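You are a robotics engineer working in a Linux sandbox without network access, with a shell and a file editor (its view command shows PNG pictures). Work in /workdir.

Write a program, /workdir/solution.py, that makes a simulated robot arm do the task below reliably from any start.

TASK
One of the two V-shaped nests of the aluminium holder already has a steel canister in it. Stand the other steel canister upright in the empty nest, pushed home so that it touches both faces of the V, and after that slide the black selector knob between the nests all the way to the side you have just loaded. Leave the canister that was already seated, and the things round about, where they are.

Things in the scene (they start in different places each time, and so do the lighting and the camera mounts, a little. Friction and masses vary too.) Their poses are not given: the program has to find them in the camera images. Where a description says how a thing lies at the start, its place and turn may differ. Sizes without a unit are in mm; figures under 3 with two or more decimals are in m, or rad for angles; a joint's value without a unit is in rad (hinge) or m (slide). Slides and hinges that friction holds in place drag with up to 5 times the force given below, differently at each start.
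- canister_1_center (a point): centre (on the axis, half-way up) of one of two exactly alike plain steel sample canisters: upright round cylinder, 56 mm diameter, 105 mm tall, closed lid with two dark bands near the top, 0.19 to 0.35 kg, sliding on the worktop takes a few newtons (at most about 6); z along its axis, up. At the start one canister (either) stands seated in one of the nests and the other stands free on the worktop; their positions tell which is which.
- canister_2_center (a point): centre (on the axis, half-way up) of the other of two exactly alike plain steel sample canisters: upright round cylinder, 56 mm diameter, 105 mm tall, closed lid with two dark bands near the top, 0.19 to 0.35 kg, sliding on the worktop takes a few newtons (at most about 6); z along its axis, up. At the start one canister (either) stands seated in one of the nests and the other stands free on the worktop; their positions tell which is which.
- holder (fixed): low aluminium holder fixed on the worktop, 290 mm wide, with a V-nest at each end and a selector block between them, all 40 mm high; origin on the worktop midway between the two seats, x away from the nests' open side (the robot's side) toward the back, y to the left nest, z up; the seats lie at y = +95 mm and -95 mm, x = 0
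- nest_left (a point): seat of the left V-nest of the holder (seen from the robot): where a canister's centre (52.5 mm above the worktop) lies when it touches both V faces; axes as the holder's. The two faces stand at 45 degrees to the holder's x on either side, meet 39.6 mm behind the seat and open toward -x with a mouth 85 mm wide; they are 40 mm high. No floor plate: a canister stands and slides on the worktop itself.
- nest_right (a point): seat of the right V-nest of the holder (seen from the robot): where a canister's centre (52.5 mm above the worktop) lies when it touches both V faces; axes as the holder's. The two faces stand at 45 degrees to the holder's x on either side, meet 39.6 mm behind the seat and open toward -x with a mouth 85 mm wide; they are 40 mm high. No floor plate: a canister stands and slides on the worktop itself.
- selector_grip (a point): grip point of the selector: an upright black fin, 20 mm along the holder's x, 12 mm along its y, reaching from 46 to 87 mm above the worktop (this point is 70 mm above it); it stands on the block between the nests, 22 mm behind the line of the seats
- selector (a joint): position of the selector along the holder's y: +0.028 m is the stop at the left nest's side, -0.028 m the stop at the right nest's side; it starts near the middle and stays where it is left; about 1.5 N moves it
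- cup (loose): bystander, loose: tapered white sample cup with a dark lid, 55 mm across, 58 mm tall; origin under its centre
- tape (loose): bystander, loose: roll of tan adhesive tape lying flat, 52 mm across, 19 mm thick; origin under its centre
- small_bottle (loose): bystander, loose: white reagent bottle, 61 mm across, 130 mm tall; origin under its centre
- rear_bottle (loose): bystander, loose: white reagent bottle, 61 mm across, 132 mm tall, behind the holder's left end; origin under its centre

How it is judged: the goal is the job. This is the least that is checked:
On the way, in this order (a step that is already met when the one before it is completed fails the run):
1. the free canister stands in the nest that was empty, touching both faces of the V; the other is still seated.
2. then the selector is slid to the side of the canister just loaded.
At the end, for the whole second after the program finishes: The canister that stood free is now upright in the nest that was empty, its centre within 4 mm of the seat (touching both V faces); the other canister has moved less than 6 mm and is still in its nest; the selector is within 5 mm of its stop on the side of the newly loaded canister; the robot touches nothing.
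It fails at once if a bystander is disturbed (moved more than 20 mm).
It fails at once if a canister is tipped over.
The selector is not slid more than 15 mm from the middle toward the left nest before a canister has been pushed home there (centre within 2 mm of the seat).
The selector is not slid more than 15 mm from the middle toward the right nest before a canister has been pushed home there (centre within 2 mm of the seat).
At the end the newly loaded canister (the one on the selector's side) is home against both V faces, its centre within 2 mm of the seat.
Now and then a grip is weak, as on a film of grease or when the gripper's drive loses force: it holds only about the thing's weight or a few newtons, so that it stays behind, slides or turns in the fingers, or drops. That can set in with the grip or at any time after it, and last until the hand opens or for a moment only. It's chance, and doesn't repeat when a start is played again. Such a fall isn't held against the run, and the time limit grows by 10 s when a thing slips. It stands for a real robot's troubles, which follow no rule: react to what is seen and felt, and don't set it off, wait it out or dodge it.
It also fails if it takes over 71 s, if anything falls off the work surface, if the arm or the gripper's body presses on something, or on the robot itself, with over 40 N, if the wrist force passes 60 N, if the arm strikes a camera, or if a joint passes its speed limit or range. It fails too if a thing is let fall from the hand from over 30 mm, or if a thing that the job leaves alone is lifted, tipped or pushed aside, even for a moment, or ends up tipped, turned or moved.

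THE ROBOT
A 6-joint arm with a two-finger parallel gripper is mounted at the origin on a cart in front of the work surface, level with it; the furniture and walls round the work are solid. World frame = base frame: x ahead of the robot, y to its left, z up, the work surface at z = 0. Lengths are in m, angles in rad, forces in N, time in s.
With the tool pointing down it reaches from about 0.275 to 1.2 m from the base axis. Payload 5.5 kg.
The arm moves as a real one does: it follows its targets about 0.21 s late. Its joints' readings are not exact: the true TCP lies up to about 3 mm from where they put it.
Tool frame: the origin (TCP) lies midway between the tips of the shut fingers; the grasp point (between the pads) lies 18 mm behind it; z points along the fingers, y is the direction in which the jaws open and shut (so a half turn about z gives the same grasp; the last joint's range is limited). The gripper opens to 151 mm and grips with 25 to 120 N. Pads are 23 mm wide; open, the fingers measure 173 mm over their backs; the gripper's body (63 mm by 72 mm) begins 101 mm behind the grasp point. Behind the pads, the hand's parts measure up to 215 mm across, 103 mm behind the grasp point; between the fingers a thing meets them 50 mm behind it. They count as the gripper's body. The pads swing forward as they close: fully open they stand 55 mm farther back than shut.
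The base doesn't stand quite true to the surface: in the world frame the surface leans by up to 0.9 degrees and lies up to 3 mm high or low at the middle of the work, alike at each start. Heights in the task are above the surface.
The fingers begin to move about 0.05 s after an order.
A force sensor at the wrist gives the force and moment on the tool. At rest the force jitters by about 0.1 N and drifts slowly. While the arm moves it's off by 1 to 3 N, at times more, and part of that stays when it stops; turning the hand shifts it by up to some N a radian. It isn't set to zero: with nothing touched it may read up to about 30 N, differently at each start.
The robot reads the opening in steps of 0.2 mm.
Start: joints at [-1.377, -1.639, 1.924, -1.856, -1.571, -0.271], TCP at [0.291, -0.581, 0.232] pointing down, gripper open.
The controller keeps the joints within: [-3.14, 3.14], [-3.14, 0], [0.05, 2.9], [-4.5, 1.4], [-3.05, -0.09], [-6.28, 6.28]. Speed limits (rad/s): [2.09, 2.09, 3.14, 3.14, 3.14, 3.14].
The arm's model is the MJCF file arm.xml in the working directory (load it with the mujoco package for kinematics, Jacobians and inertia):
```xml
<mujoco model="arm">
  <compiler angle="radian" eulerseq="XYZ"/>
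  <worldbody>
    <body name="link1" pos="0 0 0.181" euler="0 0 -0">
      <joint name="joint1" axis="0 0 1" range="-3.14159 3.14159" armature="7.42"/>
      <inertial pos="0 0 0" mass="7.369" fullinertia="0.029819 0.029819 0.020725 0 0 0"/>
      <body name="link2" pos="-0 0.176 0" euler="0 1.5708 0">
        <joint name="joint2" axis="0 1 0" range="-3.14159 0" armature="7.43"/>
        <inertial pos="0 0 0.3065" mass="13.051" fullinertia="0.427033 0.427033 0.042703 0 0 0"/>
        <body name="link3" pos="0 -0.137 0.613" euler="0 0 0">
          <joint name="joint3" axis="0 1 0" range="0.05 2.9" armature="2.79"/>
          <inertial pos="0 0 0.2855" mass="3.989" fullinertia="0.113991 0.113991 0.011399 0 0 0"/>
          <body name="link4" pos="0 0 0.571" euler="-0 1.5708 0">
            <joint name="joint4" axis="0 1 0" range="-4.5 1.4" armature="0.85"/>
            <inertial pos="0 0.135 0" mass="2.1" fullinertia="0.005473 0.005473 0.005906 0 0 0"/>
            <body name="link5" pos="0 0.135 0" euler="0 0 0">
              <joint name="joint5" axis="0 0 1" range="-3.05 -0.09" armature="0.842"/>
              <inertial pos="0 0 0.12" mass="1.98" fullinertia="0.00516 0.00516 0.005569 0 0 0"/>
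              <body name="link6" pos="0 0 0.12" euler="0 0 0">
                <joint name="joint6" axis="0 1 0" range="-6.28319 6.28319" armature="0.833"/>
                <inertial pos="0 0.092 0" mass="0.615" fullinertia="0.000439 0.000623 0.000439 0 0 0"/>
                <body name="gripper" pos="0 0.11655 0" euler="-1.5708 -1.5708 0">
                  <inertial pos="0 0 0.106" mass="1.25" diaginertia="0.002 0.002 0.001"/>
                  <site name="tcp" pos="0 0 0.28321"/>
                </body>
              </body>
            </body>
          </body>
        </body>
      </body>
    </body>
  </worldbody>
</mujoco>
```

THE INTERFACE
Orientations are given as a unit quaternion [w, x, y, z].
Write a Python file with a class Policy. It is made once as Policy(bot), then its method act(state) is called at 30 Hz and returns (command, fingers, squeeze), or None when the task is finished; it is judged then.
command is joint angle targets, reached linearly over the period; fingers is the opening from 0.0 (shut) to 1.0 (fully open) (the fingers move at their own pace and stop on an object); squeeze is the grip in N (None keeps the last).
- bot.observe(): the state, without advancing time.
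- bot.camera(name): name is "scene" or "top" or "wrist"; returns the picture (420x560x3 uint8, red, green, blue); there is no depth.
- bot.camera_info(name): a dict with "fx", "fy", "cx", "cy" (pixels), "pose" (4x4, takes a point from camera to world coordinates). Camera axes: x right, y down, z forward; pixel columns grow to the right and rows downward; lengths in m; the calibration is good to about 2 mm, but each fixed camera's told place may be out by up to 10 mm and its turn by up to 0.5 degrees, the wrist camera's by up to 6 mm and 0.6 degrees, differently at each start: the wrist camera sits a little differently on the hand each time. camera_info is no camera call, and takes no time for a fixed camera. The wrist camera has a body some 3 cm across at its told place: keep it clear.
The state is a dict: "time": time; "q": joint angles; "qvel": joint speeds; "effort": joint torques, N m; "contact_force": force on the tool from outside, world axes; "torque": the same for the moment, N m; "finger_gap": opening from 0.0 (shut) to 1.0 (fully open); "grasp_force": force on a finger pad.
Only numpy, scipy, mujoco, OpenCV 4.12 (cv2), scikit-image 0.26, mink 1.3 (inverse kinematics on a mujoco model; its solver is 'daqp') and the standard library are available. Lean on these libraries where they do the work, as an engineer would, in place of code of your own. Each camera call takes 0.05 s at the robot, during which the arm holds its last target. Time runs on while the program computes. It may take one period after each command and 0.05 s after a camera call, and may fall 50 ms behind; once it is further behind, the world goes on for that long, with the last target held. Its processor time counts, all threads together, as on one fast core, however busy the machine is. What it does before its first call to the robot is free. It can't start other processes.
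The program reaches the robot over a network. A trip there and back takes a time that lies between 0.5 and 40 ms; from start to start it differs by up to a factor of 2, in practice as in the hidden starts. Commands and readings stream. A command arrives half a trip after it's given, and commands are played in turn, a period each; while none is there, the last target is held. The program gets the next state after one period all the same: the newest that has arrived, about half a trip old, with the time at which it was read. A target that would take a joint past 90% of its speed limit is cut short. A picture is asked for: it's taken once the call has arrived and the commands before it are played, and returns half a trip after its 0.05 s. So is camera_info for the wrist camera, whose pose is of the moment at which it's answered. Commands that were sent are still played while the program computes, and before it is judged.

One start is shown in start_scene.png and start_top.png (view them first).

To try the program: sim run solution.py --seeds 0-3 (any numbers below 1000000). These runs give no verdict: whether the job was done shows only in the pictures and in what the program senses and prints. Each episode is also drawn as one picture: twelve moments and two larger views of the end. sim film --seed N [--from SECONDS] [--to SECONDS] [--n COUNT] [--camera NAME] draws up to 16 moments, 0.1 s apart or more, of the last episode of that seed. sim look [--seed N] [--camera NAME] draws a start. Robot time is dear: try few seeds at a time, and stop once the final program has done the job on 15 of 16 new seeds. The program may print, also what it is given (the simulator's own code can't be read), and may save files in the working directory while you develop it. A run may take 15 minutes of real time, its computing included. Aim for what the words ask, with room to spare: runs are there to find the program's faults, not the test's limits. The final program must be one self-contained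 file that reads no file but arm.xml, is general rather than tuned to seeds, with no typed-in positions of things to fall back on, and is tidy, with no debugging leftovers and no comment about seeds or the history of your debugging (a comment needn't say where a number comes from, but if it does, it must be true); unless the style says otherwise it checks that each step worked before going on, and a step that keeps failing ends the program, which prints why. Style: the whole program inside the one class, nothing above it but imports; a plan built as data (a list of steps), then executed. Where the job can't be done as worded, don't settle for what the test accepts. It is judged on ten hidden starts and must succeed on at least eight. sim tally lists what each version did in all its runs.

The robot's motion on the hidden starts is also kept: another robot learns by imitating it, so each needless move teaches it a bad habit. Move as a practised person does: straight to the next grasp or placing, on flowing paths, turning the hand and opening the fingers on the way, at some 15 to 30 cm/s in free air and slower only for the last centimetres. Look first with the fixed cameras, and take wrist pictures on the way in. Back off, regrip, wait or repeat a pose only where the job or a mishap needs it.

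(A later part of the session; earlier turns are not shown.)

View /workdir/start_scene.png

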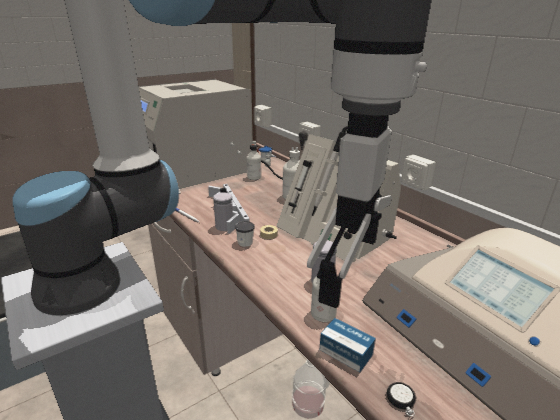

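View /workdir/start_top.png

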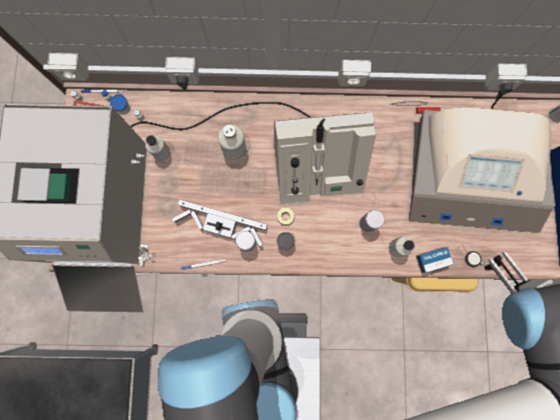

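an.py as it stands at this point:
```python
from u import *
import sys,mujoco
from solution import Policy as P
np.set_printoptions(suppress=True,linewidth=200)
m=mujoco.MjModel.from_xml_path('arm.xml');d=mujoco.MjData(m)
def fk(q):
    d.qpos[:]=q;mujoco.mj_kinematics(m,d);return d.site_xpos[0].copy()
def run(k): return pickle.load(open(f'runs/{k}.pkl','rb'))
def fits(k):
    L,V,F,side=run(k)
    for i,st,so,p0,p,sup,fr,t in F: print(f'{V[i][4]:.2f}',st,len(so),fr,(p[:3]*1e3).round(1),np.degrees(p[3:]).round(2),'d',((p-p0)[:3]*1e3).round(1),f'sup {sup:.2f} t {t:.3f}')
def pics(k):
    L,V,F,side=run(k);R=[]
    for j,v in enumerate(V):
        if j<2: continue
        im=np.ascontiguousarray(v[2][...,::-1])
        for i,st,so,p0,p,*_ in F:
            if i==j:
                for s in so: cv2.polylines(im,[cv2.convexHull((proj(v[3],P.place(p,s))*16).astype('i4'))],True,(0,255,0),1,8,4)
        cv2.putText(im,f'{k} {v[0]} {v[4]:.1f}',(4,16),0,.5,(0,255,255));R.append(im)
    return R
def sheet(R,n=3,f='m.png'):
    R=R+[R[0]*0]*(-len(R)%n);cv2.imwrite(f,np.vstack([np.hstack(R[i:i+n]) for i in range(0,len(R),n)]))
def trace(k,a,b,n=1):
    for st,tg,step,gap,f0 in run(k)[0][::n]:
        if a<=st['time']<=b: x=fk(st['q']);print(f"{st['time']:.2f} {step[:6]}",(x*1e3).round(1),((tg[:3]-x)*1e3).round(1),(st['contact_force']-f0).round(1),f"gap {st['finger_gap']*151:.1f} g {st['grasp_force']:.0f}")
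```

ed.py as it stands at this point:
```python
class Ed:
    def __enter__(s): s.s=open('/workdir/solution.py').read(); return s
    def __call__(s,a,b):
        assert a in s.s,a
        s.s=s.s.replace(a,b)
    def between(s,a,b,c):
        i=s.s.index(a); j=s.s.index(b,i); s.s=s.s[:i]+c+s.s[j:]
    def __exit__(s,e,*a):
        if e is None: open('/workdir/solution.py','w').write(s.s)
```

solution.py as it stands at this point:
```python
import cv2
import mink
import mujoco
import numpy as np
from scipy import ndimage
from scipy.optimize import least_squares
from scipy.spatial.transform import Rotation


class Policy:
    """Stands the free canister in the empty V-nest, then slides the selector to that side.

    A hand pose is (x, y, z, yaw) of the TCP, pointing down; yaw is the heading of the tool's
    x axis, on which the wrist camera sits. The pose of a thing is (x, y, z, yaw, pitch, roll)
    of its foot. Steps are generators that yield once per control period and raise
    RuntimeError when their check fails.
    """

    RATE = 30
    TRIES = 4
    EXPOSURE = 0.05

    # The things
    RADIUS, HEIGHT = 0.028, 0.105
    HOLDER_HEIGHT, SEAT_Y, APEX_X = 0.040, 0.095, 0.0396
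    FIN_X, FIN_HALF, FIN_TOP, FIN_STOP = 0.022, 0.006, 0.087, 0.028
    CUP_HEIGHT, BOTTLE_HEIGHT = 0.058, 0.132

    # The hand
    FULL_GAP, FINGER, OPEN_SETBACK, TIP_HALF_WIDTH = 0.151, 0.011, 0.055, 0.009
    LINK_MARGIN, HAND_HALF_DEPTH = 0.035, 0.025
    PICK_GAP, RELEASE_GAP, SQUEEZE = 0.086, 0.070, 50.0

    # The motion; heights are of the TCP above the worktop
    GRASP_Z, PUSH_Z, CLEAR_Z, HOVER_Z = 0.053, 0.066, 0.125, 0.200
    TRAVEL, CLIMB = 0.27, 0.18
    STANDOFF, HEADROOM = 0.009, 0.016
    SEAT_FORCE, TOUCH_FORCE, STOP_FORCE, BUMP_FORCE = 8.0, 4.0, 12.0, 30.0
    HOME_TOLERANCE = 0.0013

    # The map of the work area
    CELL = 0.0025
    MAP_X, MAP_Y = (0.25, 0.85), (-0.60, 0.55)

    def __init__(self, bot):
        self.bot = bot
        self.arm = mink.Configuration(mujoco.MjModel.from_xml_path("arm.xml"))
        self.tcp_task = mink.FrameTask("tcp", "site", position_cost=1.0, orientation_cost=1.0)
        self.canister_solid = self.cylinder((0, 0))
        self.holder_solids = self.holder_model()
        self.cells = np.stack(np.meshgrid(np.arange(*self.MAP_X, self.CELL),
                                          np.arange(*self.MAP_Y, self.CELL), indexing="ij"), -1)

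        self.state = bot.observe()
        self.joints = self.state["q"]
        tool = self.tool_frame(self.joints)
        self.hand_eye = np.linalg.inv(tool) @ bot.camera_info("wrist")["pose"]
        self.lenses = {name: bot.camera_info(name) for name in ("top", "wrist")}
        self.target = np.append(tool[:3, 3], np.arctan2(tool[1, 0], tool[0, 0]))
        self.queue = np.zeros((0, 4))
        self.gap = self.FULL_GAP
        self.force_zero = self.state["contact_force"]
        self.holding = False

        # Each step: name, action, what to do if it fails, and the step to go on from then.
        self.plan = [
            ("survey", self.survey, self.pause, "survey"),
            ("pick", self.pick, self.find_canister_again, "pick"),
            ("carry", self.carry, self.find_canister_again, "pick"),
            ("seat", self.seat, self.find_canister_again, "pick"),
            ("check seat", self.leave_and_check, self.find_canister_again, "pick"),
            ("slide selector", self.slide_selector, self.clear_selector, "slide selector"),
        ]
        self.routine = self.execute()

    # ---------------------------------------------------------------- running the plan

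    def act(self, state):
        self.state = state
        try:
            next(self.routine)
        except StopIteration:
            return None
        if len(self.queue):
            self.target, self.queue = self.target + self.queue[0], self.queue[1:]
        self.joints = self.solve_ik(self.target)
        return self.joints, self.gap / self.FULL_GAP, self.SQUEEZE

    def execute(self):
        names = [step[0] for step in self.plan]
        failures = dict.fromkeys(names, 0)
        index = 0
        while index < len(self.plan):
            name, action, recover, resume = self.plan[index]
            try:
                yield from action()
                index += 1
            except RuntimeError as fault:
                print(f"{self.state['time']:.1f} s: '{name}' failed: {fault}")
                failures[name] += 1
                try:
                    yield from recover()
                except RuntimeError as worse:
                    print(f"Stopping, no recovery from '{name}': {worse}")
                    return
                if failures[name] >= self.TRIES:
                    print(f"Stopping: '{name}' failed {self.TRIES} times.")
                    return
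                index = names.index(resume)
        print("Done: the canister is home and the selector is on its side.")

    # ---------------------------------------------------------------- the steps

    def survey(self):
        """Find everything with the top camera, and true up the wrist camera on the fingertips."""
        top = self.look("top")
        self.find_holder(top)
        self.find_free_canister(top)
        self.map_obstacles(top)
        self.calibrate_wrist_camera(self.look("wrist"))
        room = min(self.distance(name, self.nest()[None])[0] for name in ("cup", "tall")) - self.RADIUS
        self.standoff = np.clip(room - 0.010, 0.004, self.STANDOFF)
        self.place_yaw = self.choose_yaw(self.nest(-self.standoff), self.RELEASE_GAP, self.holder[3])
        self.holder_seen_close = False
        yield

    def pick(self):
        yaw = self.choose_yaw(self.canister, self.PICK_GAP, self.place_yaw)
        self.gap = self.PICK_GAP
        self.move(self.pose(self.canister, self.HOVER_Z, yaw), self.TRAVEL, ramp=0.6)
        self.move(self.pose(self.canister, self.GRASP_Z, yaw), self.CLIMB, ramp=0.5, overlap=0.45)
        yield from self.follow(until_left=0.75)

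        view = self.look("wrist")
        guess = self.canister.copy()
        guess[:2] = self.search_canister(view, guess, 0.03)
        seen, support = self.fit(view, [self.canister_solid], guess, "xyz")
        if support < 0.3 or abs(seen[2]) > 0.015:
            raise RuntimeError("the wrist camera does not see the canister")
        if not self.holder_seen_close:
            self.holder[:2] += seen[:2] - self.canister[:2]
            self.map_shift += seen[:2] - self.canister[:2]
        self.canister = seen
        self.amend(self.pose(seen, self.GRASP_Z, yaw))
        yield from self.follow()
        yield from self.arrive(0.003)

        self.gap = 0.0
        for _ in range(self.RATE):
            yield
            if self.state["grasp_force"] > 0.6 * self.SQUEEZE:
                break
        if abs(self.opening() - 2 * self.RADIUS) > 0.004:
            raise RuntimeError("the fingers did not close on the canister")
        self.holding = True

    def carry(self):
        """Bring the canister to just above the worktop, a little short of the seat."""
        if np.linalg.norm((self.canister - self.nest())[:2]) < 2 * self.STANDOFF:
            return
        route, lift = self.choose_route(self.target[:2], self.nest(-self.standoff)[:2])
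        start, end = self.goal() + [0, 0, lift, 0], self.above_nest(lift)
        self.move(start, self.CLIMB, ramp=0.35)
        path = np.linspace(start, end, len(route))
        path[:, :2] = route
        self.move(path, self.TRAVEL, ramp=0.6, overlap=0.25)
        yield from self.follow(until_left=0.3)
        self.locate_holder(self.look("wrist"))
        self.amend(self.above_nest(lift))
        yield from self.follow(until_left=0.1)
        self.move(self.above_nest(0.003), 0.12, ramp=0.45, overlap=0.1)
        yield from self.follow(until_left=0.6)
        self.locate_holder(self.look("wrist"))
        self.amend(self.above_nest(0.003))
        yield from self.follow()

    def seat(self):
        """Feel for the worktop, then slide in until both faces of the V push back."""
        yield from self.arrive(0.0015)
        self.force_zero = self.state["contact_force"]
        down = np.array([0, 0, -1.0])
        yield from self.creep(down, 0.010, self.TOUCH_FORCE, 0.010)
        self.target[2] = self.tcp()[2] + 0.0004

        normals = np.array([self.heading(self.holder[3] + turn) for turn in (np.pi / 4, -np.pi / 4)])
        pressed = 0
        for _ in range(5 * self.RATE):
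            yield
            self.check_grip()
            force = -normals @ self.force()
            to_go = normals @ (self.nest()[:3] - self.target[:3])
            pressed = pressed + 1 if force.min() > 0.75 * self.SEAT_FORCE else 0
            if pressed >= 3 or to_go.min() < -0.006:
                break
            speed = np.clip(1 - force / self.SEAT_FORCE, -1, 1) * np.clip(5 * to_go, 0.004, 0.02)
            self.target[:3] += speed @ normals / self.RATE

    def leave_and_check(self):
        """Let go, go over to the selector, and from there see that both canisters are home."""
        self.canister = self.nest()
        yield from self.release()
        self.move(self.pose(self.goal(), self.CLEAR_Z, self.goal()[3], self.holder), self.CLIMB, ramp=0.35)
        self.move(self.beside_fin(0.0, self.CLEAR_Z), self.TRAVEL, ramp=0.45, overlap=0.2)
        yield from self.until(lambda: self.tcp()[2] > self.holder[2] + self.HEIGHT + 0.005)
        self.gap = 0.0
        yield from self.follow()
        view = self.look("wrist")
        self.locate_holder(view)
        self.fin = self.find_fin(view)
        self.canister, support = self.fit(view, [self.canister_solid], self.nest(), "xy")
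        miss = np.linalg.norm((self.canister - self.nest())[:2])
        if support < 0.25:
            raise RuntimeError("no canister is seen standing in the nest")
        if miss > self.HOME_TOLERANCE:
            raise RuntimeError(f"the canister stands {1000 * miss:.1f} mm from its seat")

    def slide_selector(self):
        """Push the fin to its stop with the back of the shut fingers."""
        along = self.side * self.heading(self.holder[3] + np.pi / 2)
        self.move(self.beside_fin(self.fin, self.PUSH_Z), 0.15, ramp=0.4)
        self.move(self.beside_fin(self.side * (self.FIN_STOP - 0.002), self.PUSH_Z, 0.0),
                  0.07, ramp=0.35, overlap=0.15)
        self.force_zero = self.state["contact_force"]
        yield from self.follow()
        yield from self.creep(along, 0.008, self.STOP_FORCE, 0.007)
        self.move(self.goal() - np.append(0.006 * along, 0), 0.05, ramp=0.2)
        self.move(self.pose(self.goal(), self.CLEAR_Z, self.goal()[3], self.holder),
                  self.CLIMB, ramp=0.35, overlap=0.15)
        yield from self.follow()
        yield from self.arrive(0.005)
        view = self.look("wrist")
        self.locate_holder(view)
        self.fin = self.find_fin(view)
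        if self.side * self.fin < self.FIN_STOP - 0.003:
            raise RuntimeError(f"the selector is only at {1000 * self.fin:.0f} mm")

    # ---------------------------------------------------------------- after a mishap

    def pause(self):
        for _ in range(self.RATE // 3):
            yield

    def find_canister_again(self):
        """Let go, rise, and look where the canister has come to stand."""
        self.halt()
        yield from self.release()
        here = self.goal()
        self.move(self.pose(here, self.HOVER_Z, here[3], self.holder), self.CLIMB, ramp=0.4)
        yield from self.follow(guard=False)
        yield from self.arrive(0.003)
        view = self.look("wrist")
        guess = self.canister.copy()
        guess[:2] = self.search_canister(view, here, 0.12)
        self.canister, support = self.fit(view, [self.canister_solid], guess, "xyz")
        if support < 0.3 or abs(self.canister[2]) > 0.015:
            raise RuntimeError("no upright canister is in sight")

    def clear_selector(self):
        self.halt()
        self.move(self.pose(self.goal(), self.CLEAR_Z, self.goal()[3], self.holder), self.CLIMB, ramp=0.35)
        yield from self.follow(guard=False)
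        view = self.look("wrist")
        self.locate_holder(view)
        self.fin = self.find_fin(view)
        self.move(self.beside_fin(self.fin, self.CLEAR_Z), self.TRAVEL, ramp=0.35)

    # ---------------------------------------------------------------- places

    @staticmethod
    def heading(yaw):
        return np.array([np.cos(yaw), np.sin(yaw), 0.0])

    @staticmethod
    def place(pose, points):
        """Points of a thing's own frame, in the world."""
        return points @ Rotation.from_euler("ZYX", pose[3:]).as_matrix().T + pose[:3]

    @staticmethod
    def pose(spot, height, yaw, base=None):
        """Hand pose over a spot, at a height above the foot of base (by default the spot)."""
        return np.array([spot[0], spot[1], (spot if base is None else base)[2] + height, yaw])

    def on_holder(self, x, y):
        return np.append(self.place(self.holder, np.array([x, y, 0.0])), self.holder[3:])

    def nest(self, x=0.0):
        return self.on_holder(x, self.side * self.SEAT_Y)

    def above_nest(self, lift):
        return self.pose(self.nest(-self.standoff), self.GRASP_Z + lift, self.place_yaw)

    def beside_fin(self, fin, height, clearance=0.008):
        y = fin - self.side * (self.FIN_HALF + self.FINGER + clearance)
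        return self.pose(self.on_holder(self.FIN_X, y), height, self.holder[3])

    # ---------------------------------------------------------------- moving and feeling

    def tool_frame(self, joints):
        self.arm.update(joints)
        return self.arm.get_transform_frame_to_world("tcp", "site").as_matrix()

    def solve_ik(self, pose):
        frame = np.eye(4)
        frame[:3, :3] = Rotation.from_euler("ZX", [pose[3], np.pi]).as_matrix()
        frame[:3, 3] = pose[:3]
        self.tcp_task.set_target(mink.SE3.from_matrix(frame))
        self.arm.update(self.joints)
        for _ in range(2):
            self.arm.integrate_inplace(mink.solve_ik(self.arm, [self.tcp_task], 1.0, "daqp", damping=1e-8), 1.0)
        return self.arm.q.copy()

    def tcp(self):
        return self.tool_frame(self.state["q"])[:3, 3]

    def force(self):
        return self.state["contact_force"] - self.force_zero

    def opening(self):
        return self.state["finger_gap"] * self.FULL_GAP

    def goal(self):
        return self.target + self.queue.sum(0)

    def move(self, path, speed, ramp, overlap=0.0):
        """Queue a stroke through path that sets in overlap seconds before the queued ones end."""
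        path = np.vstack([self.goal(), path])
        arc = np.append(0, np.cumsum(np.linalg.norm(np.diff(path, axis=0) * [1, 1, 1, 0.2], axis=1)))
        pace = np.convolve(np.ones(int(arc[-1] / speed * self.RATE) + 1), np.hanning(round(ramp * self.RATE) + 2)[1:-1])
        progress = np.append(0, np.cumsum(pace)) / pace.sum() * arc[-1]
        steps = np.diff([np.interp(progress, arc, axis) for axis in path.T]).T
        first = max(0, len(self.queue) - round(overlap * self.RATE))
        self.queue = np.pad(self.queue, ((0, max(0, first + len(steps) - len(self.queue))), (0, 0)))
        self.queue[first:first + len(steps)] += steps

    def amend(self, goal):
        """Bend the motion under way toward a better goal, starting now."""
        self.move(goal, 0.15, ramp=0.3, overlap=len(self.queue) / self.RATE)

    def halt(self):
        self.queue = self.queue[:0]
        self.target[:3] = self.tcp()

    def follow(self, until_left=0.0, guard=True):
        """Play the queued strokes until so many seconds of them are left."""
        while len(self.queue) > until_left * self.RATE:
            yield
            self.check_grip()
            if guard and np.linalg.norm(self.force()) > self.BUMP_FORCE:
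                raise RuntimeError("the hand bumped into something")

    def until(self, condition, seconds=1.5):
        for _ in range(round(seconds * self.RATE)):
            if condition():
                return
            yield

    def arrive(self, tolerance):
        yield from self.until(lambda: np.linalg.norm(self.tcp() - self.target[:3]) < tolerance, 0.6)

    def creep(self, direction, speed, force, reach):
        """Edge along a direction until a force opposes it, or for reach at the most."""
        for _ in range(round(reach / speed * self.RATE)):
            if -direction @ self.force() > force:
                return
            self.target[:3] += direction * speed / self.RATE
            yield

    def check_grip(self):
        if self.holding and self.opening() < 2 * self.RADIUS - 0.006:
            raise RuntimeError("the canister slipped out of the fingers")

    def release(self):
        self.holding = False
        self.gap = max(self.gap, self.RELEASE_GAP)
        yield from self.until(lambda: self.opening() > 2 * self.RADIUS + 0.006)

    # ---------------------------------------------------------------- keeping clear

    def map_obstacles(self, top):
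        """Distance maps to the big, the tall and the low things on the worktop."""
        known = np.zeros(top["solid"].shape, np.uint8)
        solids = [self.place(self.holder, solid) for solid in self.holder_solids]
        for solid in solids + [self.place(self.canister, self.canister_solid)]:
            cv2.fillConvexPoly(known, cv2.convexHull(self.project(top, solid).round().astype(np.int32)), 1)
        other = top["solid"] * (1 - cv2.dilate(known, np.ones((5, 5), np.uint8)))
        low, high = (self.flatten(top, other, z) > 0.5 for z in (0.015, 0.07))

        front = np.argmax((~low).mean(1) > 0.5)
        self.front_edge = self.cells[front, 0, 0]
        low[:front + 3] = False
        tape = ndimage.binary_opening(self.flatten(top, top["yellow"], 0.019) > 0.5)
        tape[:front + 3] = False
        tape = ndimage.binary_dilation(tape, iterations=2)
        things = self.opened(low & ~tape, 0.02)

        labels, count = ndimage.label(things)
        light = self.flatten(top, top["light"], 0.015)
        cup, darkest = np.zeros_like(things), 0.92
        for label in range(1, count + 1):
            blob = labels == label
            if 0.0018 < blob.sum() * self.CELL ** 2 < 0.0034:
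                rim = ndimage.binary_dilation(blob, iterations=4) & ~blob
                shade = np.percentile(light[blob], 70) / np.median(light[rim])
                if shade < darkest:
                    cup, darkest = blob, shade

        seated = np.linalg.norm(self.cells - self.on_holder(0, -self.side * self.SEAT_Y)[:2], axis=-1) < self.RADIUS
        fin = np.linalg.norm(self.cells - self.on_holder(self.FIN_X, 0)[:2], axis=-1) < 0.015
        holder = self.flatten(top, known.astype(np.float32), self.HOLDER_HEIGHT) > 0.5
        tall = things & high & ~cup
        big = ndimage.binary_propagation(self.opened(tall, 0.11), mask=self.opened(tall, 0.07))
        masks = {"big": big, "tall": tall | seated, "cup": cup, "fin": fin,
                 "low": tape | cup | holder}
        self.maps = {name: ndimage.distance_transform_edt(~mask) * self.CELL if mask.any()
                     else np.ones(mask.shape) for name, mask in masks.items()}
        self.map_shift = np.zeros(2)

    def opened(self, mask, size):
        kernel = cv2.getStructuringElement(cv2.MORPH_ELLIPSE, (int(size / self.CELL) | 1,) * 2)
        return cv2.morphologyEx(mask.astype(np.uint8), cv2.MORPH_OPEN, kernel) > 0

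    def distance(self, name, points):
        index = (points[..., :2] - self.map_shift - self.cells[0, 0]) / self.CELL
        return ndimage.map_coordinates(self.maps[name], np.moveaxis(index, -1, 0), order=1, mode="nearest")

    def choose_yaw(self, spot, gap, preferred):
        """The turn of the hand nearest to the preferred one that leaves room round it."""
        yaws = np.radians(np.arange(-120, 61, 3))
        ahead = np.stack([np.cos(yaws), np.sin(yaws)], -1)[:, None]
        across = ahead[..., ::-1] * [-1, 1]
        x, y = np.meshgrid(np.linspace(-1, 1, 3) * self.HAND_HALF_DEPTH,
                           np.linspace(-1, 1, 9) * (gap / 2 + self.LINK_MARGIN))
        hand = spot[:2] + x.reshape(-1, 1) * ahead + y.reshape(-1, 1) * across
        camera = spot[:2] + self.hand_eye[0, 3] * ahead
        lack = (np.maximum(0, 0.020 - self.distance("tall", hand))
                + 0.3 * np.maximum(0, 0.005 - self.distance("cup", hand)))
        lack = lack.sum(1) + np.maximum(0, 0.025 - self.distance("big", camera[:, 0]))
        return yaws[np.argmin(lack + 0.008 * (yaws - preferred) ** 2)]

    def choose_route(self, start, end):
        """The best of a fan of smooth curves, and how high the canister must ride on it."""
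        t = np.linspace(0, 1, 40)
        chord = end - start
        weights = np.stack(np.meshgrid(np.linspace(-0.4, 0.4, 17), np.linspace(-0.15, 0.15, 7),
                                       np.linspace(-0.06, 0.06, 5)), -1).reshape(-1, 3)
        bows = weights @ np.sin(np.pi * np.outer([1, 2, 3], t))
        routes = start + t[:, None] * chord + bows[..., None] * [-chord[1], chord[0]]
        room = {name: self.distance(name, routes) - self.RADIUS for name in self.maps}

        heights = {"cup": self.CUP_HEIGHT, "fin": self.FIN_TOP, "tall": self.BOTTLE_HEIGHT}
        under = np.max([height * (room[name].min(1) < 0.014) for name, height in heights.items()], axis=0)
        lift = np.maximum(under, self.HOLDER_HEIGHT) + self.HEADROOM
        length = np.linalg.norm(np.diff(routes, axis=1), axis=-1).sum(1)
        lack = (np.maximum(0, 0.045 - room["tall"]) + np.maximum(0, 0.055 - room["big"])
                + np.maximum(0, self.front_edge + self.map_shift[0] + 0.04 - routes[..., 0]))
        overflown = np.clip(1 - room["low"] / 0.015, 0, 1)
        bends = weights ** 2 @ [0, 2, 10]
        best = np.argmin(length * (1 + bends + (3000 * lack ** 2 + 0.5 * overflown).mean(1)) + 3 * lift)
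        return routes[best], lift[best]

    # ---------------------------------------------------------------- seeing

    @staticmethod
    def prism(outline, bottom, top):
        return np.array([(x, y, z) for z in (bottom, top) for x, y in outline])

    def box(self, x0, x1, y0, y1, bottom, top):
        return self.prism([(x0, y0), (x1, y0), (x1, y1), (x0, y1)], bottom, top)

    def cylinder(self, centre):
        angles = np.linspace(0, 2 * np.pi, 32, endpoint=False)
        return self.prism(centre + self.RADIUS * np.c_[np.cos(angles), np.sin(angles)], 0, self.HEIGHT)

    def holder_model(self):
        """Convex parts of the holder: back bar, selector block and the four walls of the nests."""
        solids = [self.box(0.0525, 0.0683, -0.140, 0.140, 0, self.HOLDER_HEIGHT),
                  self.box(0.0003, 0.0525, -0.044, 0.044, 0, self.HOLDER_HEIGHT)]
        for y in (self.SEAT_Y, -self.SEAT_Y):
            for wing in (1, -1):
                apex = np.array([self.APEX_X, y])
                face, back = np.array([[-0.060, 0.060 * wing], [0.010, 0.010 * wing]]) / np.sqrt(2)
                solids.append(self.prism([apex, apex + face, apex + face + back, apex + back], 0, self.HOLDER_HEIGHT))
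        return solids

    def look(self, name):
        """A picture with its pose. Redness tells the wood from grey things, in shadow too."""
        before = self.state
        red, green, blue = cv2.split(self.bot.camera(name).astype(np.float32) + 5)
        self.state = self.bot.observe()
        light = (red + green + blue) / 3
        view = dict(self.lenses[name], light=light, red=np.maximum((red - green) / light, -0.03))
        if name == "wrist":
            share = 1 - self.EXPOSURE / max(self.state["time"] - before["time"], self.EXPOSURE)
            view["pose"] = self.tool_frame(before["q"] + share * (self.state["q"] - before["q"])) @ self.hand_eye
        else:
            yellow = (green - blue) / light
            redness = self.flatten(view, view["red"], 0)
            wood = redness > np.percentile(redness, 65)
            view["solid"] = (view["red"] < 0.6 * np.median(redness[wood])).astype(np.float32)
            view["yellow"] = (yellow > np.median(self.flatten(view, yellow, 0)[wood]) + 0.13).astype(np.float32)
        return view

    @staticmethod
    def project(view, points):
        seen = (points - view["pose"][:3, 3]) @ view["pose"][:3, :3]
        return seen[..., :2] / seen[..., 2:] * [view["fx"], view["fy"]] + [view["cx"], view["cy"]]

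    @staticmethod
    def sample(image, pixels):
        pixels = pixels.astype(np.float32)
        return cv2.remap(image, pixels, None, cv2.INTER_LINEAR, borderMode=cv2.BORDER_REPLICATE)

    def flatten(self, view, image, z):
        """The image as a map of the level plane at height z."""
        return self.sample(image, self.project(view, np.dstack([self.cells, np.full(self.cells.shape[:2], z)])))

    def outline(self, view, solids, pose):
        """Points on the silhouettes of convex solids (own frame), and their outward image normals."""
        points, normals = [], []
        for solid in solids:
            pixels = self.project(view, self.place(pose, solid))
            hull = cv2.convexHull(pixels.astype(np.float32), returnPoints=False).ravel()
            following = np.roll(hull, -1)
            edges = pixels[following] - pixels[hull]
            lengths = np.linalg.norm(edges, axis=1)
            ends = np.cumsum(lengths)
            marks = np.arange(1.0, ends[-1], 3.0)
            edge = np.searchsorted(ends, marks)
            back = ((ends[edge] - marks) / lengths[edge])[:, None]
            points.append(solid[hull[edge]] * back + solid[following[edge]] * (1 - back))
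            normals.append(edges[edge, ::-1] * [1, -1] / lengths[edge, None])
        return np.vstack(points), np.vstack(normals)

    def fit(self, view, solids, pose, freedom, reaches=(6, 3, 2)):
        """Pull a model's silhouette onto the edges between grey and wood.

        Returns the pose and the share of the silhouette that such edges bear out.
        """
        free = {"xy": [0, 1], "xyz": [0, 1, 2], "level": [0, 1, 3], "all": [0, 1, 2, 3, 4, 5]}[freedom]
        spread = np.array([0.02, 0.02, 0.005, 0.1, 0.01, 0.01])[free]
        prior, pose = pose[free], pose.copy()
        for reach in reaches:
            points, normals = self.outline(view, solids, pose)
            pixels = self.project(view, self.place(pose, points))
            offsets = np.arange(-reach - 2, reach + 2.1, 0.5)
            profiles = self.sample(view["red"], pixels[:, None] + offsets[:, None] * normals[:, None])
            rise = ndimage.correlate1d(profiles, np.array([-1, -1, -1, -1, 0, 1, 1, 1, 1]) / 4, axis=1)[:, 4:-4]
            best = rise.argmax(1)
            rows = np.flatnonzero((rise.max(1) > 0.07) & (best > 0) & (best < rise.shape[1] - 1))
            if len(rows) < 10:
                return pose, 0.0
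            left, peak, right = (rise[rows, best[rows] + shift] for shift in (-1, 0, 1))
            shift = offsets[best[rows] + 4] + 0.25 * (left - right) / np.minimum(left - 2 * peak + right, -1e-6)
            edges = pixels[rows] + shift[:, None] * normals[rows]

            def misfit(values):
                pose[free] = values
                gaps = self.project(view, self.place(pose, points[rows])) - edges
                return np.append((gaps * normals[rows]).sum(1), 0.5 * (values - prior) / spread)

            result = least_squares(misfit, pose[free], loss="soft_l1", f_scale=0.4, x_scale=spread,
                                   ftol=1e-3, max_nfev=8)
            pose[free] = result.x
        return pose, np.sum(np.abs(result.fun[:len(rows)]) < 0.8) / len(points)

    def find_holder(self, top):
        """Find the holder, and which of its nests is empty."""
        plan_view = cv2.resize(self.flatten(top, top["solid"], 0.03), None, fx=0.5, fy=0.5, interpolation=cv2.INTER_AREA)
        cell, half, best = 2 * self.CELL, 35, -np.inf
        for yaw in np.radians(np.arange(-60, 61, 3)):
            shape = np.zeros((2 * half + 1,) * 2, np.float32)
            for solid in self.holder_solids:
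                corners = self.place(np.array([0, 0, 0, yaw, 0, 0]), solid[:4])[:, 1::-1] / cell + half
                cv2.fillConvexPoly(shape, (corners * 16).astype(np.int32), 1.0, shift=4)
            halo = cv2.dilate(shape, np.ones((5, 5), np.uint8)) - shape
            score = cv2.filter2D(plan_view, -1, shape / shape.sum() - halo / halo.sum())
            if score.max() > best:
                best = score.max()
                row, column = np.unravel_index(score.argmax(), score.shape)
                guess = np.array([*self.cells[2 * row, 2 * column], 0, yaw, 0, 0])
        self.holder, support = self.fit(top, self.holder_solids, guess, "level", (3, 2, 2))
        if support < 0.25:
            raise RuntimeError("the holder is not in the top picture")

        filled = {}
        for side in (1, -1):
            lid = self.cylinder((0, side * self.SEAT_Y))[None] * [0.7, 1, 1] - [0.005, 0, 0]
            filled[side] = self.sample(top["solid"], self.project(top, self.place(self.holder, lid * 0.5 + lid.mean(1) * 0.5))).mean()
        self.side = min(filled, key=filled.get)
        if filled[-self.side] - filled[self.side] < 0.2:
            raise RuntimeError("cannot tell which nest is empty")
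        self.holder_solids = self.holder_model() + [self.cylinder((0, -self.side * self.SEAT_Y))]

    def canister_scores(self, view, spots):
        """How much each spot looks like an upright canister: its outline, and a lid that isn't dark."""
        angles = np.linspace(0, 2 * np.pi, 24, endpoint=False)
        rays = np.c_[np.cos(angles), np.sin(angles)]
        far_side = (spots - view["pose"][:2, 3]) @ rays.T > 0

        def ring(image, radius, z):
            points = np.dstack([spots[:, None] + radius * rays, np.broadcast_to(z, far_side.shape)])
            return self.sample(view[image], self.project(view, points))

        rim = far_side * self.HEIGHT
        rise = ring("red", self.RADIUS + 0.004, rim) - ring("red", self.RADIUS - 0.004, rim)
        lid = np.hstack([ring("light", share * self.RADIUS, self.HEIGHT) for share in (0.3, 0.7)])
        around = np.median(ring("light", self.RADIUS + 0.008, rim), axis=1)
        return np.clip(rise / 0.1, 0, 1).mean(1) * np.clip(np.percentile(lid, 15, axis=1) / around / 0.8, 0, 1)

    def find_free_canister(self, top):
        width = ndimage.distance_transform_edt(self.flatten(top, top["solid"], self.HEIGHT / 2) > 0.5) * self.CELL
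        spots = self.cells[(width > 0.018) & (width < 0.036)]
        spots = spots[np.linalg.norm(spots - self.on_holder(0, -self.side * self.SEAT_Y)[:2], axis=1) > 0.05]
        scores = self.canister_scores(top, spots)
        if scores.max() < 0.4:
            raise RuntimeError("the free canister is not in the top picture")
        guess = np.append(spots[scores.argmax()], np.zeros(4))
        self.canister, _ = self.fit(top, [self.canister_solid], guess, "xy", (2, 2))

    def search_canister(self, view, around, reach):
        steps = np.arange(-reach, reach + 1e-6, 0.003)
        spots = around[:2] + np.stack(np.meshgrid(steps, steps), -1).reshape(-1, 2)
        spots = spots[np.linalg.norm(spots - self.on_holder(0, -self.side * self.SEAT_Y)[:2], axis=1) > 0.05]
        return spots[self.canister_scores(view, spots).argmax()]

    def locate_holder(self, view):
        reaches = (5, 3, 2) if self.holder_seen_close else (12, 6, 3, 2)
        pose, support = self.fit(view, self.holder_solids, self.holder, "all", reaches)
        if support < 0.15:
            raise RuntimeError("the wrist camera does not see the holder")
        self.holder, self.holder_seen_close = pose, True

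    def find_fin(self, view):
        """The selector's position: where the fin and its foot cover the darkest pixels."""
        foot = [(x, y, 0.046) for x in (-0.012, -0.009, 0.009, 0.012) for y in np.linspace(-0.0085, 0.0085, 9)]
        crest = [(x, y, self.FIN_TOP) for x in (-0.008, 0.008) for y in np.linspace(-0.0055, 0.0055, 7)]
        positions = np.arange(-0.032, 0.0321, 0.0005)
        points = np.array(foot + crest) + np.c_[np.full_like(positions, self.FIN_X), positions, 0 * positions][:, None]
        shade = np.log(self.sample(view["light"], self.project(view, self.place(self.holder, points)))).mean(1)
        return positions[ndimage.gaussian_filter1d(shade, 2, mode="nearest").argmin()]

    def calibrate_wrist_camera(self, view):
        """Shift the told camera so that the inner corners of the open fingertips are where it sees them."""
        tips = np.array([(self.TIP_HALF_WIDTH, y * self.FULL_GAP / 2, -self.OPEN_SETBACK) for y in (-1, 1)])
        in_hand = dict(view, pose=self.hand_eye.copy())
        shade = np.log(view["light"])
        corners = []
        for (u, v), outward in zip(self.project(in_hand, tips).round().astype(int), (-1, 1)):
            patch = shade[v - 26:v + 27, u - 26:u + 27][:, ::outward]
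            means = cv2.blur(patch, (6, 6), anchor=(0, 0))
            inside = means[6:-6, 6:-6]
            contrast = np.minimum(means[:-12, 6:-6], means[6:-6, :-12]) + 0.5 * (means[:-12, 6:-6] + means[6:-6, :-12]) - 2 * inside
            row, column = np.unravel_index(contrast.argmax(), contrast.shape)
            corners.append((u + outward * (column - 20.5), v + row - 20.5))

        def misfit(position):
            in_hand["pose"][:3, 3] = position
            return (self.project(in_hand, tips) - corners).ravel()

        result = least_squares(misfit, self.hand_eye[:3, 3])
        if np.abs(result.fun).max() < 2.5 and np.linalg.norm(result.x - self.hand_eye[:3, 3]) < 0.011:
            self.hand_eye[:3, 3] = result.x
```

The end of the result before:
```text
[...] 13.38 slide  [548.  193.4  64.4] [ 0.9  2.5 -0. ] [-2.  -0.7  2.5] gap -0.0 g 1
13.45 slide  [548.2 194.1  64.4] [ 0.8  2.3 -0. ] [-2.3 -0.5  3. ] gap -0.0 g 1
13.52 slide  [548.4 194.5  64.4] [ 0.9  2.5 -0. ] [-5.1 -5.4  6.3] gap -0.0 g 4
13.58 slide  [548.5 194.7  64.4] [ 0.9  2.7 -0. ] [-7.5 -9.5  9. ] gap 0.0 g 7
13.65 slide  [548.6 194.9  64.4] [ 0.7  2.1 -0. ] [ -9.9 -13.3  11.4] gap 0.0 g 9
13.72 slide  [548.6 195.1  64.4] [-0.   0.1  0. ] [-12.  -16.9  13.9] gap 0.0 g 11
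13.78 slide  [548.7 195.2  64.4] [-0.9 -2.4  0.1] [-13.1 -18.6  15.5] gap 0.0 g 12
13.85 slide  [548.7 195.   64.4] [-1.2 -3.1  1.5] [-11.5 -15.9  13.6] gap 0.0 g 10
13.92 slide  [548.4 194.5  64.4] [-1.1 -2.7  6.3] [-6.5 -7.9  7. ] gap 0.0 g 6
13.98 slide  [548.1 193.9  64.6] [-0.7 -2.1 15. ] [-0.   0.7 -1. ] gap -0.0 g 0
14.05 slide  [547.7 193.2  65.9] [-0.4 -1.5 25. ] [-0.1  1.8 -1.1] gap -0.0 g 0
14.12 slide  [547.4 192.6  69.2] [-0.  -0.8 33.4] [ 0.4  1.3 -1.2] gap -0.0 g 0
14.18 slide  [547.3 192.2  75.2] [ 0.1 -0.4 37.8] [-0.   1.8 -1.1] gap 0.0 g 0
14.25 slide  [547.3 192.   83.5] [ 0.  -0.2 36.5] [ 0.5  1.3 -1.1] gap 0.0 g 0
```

```bash
cd /workdir; cat > prof.py <<'E'
from an import *
exec(open('off.py').read().split('D=[')[0])
p=Policy(Bot(load(0)))
def mkview(v):
    r,g,b=cv2.split(v[2].astype('f4')+5);l=(r+g+b)/3
    return dict(v[3],light=l,red=np.maximum((r-g)/l,-.03))
def cyl(prof,c=(0,0)):
    a=np.linspace(0,2*np.pi,48,endpoint=False)
    return np.vstack([np.c_[c[0]+r*np.cos(a),c[1]+r*np.sin(a),0*a+z] for r,z in prof])
if __name__=='__main__':
  for prof in ([(.028,0),(.028,.105)],[(.028,0),(.028,.101),(.026,.105)],[(.028,0),(.028,.098),(.027,.105)],[(.028,0),(.028,.1),(.025,.105)]):
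    print(prof)
    for k in (0,1):
        L,V,F,side=run(k)
        for i,st,so,p0,pp,*_ in F:
            v=mkview(V[i])
            if len(so)==7:
                h,s=p.fit(v,p.holder_model(),pp,'all',(3,2,2));p.holder=h;o=[]
                for sd in((-side,side) if st!='carry' else (-side,)):
                    n=p.on_holder(0,sd*.095);c,su=p.fit(v,[cyl(prof)],n,'xy',(3,2,2));d=c-n
                    o.append((sd,round(d[:3]@p.heading(h[3])*1e3,1),round(d[:3]@p.heading(h[3]+np.pi/2)*1e3,1),round(su,2)))
                print('  ',k,st,(h[:3]*1e3).round(1),np.degrees(h[3:]).round(2),*[tuple(map(float,x)) for x in o])
            elif st=='pick': c,s=p.fit(v,[cyl(prof)],pp,'xyz');print('  ',k,st,(c[:3]*1e3).round(1),s)
  L,V,F,side=run(1)
  cv2.imwrite('m.png',np.hstack([cv2.resize(V[3][2][160:310,215:365,::-1],None,fx=6,fy=6,interpolation=cv2.INTER_CUBIC),cv2.resize(V[4][2][120:270,0:150,::-1],None,fx=6,fy=6,interpolation=cv2.INTER_CUBIC)]))
E
python prof.py
```

View /workdir/m.png

```text
[(0.028, 0), (0.028, 0.105)]
   0 pick [ 440.1 -188.    -3.9] 1.0
   0 carry [523.8 191.4  -2.4] [-19.81  -0.64   0.12] (-1.0, 0.1, 1.3, 0.61)
   0 carry [523.5 191.4  -4. ] [-19.73  -0.66  -0.19] (-1.0, 0.6, 1.7, 0.61)
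   0 check seat [524.4 192.5  -0.6] [-19.76  -0.07   0.46] (-1.0, 0.4, 1.6, 0.35) (1.0, 1.2, -1.4, 0.52)
   0 slide selector [524.  192.1  -0.8] [-19.7    0.09   0.32] (-1.0, 0.5, 1.4, 0.52) (1.0, 1.0, -1.2, 0.52)
   1 pick [ 445.  -290.1   -4.3] 0.9838709677419355
   1 carry [508.9 174.6  -2.4] [16.84 -0.72  0.61] (1.0, -0.1, 0.7, 0.41)
   1 carry [509.3 175.7  -1.5] [16.69 -0.2   0.2 ] (1.0, 0.6, -2.0, 0.48)
   1 check seat [508.3 174.7  -0.7] [16.68  0.49 -0.44] (1.0, 0.2, -1.4, 0.37) (-1.0, -1.6, 1.6, 0.51)
   1 pick [532.5  84.3  -4. ] 0.8412698412698413
   1 check seat [508.3 174.8  -0.8] [16.66  0.48 -0.31] (1.0, 0.4, -1.2, 0.39) (-1.0, 0.6, 1.3, 0.46)
   1 slide selector [508.3 175.1  -0.9] [16.69  0.55 -0.29] (1.0, 0.4, -1.6, 0.45) (-1.0, 0.3, 1.3, 0.42)
[(0.028, 0), (0.028, 0.101), (0.026, 0.105)]
   0 pick [ 440.5 -188.2    1.1] 1.0
   0 carry [523.8 191.4  -2.4] [-19.81  -0.64   0.12] (-1.0, -0.6, -0.8, 0.71)
   0 carry [523.5 191.4  -4. ] [-19.73  -0.66  -0.19] (-1.0, -0.4, -0.4, 0.62)
   0 check seat [524.4 192.5  -0.6] [-19.76  -0.07   0.46] (-1.0, -1.0, -0.2, 0.44) (1.0, -0.6, 0.1, 0.64)
   0 slide selector [524.  192.1  -0.8] [-19.7    0.09   0.32] (-1.0, -1.2, -0.2, 0.6) (1.0, -0.9, 0.0, 0.63)
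   1 pick [ 445.3 -289.9    0.5] 1.0
   1 carry [508.9 174.6  -2.4] [16.84 -0.72  0.61] (1.0, -0.2, 1.0, 0.44)
   1 carry [509.3 175.7  -1.5] [16.69 -0.2   0.2 ] (1.0, -0.5, 0.3, 0.64)
   1 check seat [508.3 174.7  -0.7] [16.68  0.49 -0.44] (1.0, -1.5, 0.2, 0.48) (-1.0, -3.3, 0.1, 0.67)
   1 pick [532.7  84.4   0.4] 0.8412698412698413
   1 check seat [508.3 174.8  -0.8] [16.66  0.48 -0.31] (1.0, -1.3, 0.3, 0.54) (-1.0, -1.2, -0.3, 0.62)
   1 slide selector [508.3 175.1  -0.9] [16.69  0.55 -0.29] (1.0, -1.4, -0.1, 0.58) (-1.0, -1.4, -0.3, 0.51)
[(0.028, 0), (0.028, 0.098), (0.027, 0.105)]
   0 pick [ 440.6 -188.2    0.4] 1.0
   0 carry [523.8 191.4  -2.4] [-19.81  -0.64   0.12] (-1.0, -0.2, 0.2, 0.69)
   0 carry [523.5 191.4  -4. ] [-19.73  -0.66  -0.19] (-1.0, 0.1, 0.6, 0.67)
   0 check seat [524.4 192.5  -0.6] [-19.76  -0.07   0.46] (-1.0, -0.1, 0.5, 0.44) (1.0, 0.3, -0.7, 0.62)
   0 slide selector [524.  192.1  -0.8] [-19.7    0.09   0.32] (-1.0, -0.3, 0.6, 0.58) (1.0, -0.0, -0.6, 0.63)
   1 pick [ 445.6 -289.9    0.6] 0.9838709677419355
   1 carry [508.9 174.6  -2.4] [16.84 -0.72  0.61] (1.0, -0.2, 0.8, 0.43)
   1 carry [509.3 175.7  -1.5] [16.69 -0.2   0.2 ] (1.0, 0.1, -0.8, 0.56)
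   1 check seat [508.3 174.7  -0.7] [16.68  0.49 -0.44] (1.0, -0.6, -0.5, 0.46) (-1.0, -2.4, 0.8, 0.59)
   1 pick [533.   84.5   0.8] 0.8253968253968254
   1 check seat [508.3 174.8  -0.8] [16.66  0.48 -0.31] (1.0, -0.5, -0.4, 0.46) (-1.0, -0.4, 0.5, 0.53)
   1 slide selector [508.3 175.1  -0.9] [16.69  0.55 -0.29] (1.0, -0.6, -0.8, 0.54) (-1.0, -0.5, 0.4, 0.48)
[(0.028, 0), (0.028, 0.1), (0.025, 0.105)]
   0 pick [ 440.6 -188.2    2.3] 1.0
   0 carry [523.8 191.4  -2.4] [-19.81  -0.64   0.12] (-1.0, -0.9, -1.7, 0.71)
   0 carry [523.5 191.4  -4. ] [-19.73  -0.66  -0.19] (-1.0, -0.9, -1.5, 0.6)
   0 check seat [524.4 192.5  -0.6] [-19.76  -0.07   0.46] (-1.0, -1.8, -0.8, 0.44) (1.0, -1.4, 0.7, 0.62)
   0 slide selector [524.  192.1  -0.8] [-19.7    0.09   0.32] (-1.0, -2.0, -0.9, 0.63) (1.0, -1.7, 0.6, 0.61)
   1 pick [ 445.4 -289.9    1.8] 1.0
   1 carry [508.9 174.6  -2.4] [16.84 -0.72  0.61] (1.0, -0.3, 1.0, 0.43)
   1 carry [509.3 175.7  -1.5] [16.69 -0.2   0.2 ] (1.0, -0.9, 1.4, 0.63)
   1 check seat [508.3 174.7  -0.7] [16.68  0.49 -0.44] (1.0, -2.2, 0.8, 0.49) (-1.0, -4.0, -0.7, 0.68)
   1 pick [532.7  84.4   1.5] 0.8253968253968254
   1 check seat [508.3 174.8  -0.8] [16.66  0.48 -0.31] (1.0, -2.0, 1.0, 0.56) (-1.0, -1.9, -1.0, 0.62)
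   1 slide selector [508.3 175.1  -0.9] [16.69  0.55 -0.29] (1.0, -2.1, 0.6, 0.61) (-1.0, -2.1, -0.9, 0.48)
```

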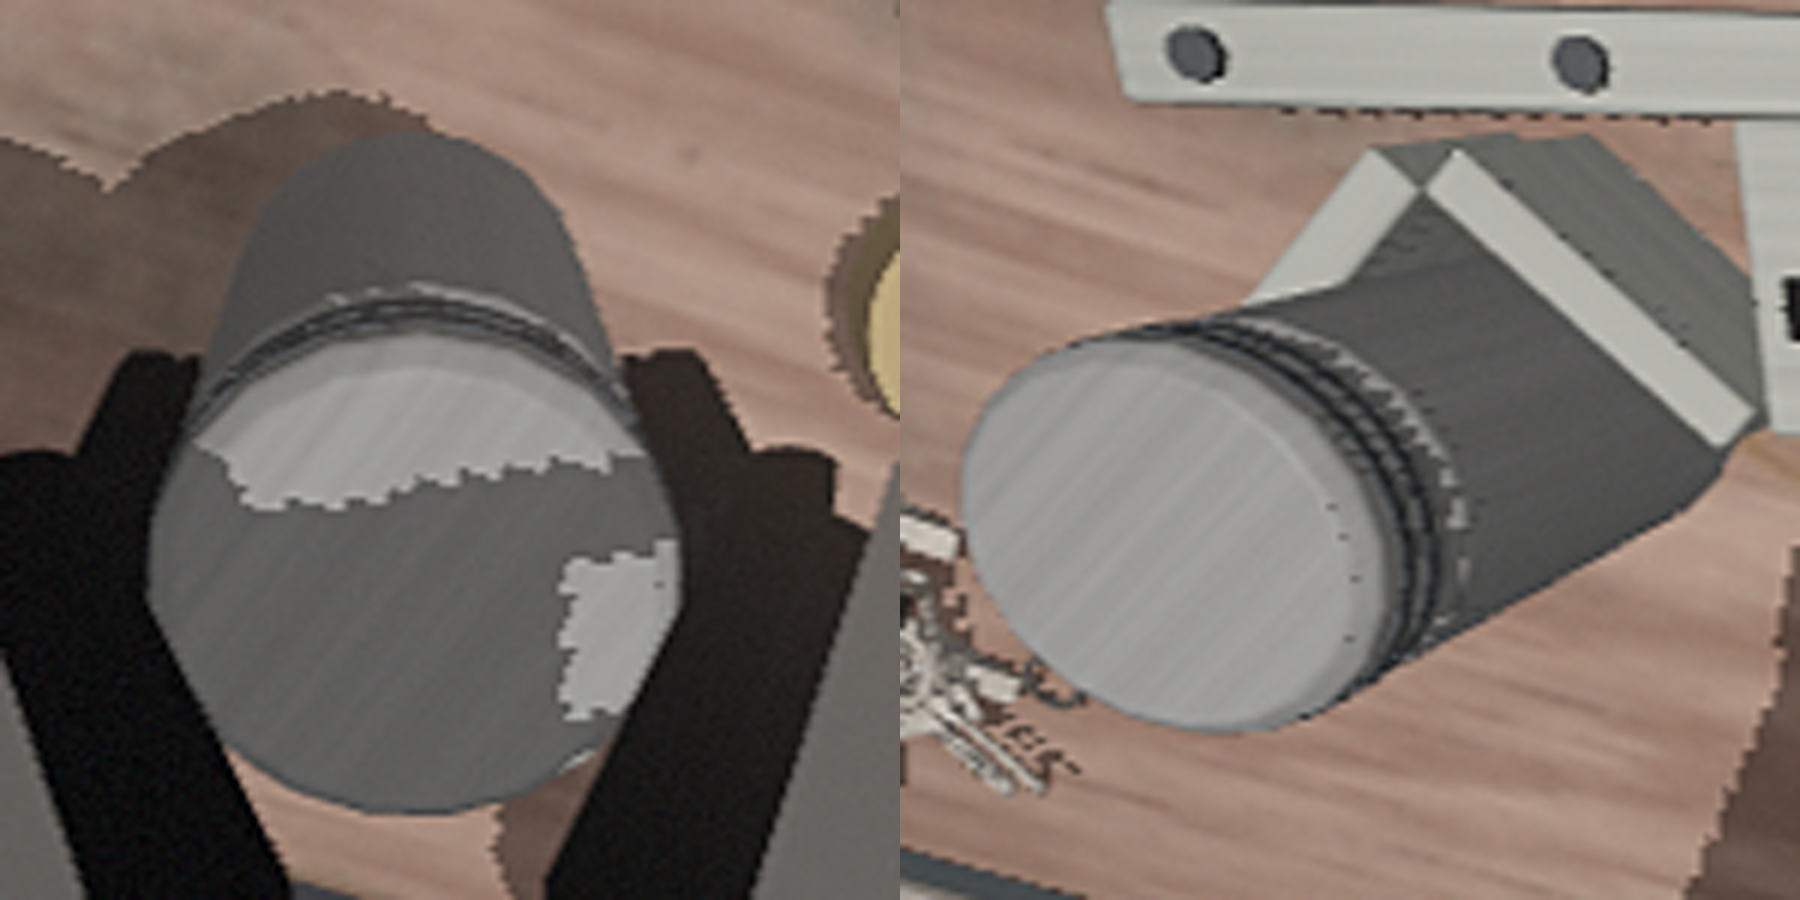

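```bash
cd /workdir; python - <<'E'
from ed import Ed
with Ed() as r:
    r.between("        angles = np.linspace(0, 2 * np.pi, 32","    def holder_model",'''        """A canister, with the bevel round its lid."""
        angles = np.linspace(0, 2 * np.pi, 32, endpoint=False)
        circle = np.c_[np.cos(angles), np.sin(angles)]
        return np.vstack([self.prism(centre + self.RADIUS * circle, [0, 0.095]),
                          self.prism(centre + 0.0274 * circle, [0.102]),
                          self.prism(centre + 0.0250 * circle, [self.HEIGHT])])

''')
    r('''    def prism(outline, bottom, top):
        return np.array([(x, y, z) for z in (bottom, top) for x, y in outline])

    def box(self, x0, x1, y0, y1, bottom, top):
        return self.prism([(x0, y0), (x1, y0), (x1, y1), (x0, y1)], bottom, top)
''','''    def prism(outline, heights):
        return np.array([(x, y, z) for z in heights for x, y in outline])
''')
    r("    def cylinder(self","    def canister_model(self"); r("self.cylinder(","self.canister_model(")
    r.between("        solids = [self.box(0.0525","    def look(",'''        outlines = [[(front, -half), (back, -half), (back, half), (front, half)]
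                    for front, back, half in ((0.0525, 0.0683, 0.140), (0.0003, 0.0525, 0.044))]
        for y in (self.SEAT_Y, -self.SEAT_Y):
            for wing in (1, -1):
                apex = np.array([self.APEX_X, y])
                face, wall = np.array([[-0.060, 0.060 * wing], [0.010, 0.010 * wing]]) / np.sqrt(2)
                outlines.append([apex, apex + face, apex + face + wall, apex + wall])
        return [self.prism(outline, [0, self.HOLDER_HEIGHT]) for outline in outlines]

''')
    r.between("        filled = {}","        self.side = min",'''        lid = np.array([(x, y, self.HEIGHT) for x in np.linspace(-0.02, 0, 5) for y in np.linspace(-0.012, 0.012, 5)])
        filled = {}
        for side in (1, -1):
            points = self.place(self.on_holder(0, side * self.SEAT_Y), lid)
            filled[side] = self.sample(top["solid"], self.project(top, points[None])).mean()
''')
    r("filled[self.side] < 0.2:","filled[self.side] < 0.1:")
    r('''            view["pose"] = self.tool_frame(before["q"] + share * (self.state["q"] - before["q"])) @ self.hand_eye
''','''            tool = self.tool_frame(before["q"] + share * (self.state["q"] - before["q"]))
            view.update(pose=tool @ self.hand_eye, tcp=tool[:3, 3])
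''')
    r('''    def find_fin(''','''    def slide_in_hand(self, view):
        """How far the canister has slid down between the pads."""
        foot = np.append(view["tcp"] - [0, 0, self.GRASP_Z], np.zeros(3))
        fits = []
        for slide in (0.0, 0.012, 0.026):
            seen, support = self.fit(view, [self.canister_solid], foot - [0, 0, slide, 0, 0, 0], "xyz", (6, 2))
            fits.append((support, foot[2] - seen[2]))
        print(np.round(fits, 4).tolist())
        return max(fits)[1]

    def find_fin(''')
E
python - <<'E'
from prof import *
for k in (0,1):
    L,V,F,side=run(k)
    for i,st,so,p0,pp,*_ in F:
        v=mkview(V[i])
        if len(so)==7:
            h,s=p.fit(v,p.holder_model()+[p.canister_model((0,-side*.095))],pp,'all',(3,2,2));p.holder=h;o=[]
            for sd in((-side,side) if st!='carry' else (-side,)):
                n=p.on_holder(0,sd*.095);c,su=p.fit(v,[p.canister_solid],n,'xy',(3,2,2));d=c-n
                o.append((sd,round(d[:3]@p.heading(h[3])*1e3,1),round(d[:3]@p.heading(h[3]+np.pi/2)*1e3,1),round(su,2)))
            print('  ',k,st,(h[:3]*1e3).round(1),np.degrees(h[3:]).round(2),*[tuple(map(float,x)) for x in o])
            if st=='carry': v['tcp']=(v['pose']@np.linalg.inv(V[i][5]))[:3,3]; p.slide_in_hand(v)
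        elif st=='pick': c,s=p.fit(v,[p.canister_solid],pp,'xyz');print('  ',k,st,(c[:3]*1e3).round(1),s)
exec(open('off.py').read().split('R=[]')[0])
o=[]
for d in D:
    p=Policy(Bot(d));top=p.look('top');p.find_holder(top)
    lid = np.array([(x, y, .105) for x in np.linspace(-0.02, 0, 5) for y in np.linspace(-0.012, 0.012, 5)])
    o.append([p.sample(top["solid"], p.project(top, p.place(p.on_holder(0,s*.095),lid)[None])).mean() for s in(p.side,-p.side)])
print(np.round(o,2).T)
E
```

```text
   0 pick [ 440.9 -188.4    3. ] 1.0
   0 carry [523.8 191.4  -1.1] [-19.83  -0.79   0.21] (-1.0, -0.3, -0.5, 0.69)
[[0.6916, -0.0066], [0.466, -0.0002], [0.4653, 0.0022]]
   0 carry [523.6 191.5  -2.6] [-19.78  -0.67  -0.14] (-1.0, -0.3, -0.3, 0.66)
[[0.6449, -0.0067], [0.4412, 0.001], [0.43, -0.0006]]
   0 check seat [524.5 192.3   0.1] [-19.76  -0.31   0.21] (-1.0, -0.6, -0.4, 0.45) (1.0, -0.7, 0.2, 0.63)
   0 slide selector [524.1 191.8   0.1] [-19.68  -0.25  -0.15] (-1.0, -0.6, -0.3, 0.62) (1.0, -0.9, -0.2, 0.61)
   1 pick [ 445.7 -289.8    3. ] 1.0
   1 carry [508.9 174.6  -2.1] [16.85 -0.69  0.7 ] (1.0, -0.2, 0.7, 0.42)
[[0.7664, -0.0076], [0.47, -0.0036], [0.3978, -0.0015]]
   1 carry [509.4 175.7  -0.6] [16.71 -0.32  0.4 ] (1.0, -0.2, 0.4, 0.67)
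[[0.7264, -0.0074], [0.45, -0.0044], [0.4314, -0.0036]]
   1 check seat [508.5 174.9  -0. ] [16.66  0.18 -0.04] (1.0, -0.9, 0.3, 0.51) (-1.0, -3.3, 0.1, 0.64)
   1 pick [533.3  84.6   3.1] 0.8253968253968254
   1 check seat [508.4 175.    0. ] [16.65  0.19  0.03] (1.0, -0.8, 0.3, 0.54) (-1.0, -1.1, -0.3, 0.6)
   1 slide selector [508.4 175.3  -0.3] [16.64  0.2   0.28] (1.0, -0.8, 0.3, 0.63) (-1.0, -1.5, -0.2, 0.49)
[[0.24 0.06 0.   0.   0.17 0.29 0.   0.04 0.11 0.24 0.14 0.49 0.2  0.15 0.25 0.34 0.03 0.   0.56 0.   0.11 0.   0.04 0.   0.15 0.19 0.   0.12 0.05 0.   0.03 0.24 0.31 0.16 0.47 0.41 0.2  0.44 0.23
  0.   0.25 0.   0.25 0.04 0.   0.02 0.12 0.02 0.02 0.2  0.04 0.14 0.   0.04 0.41 0.14 0.13 0.02 0.   0.03 0.   0.09 0.16 0.13 0.17 0.21 0.   0.11]
 [1.   1.   1.   1.   1.   1.   1.   1.   1.   1.   1.   1.   1.   1.   1.   1.   1.   1.   1.   1.   1.   1.   1.   1.   1.   1.   1.   1.   1.   1.   1.   1.   1.   1.   1.   1.   1.   1.   1.
  1.   1.   1.   1.   1.   1.   1.   1.   1.   1.   1.   1.   1.   1.   1.   1.   1.   1.   1.   1.   1.   1.   1.   1.   1.   1.   1.   1.   1.  ]]
```

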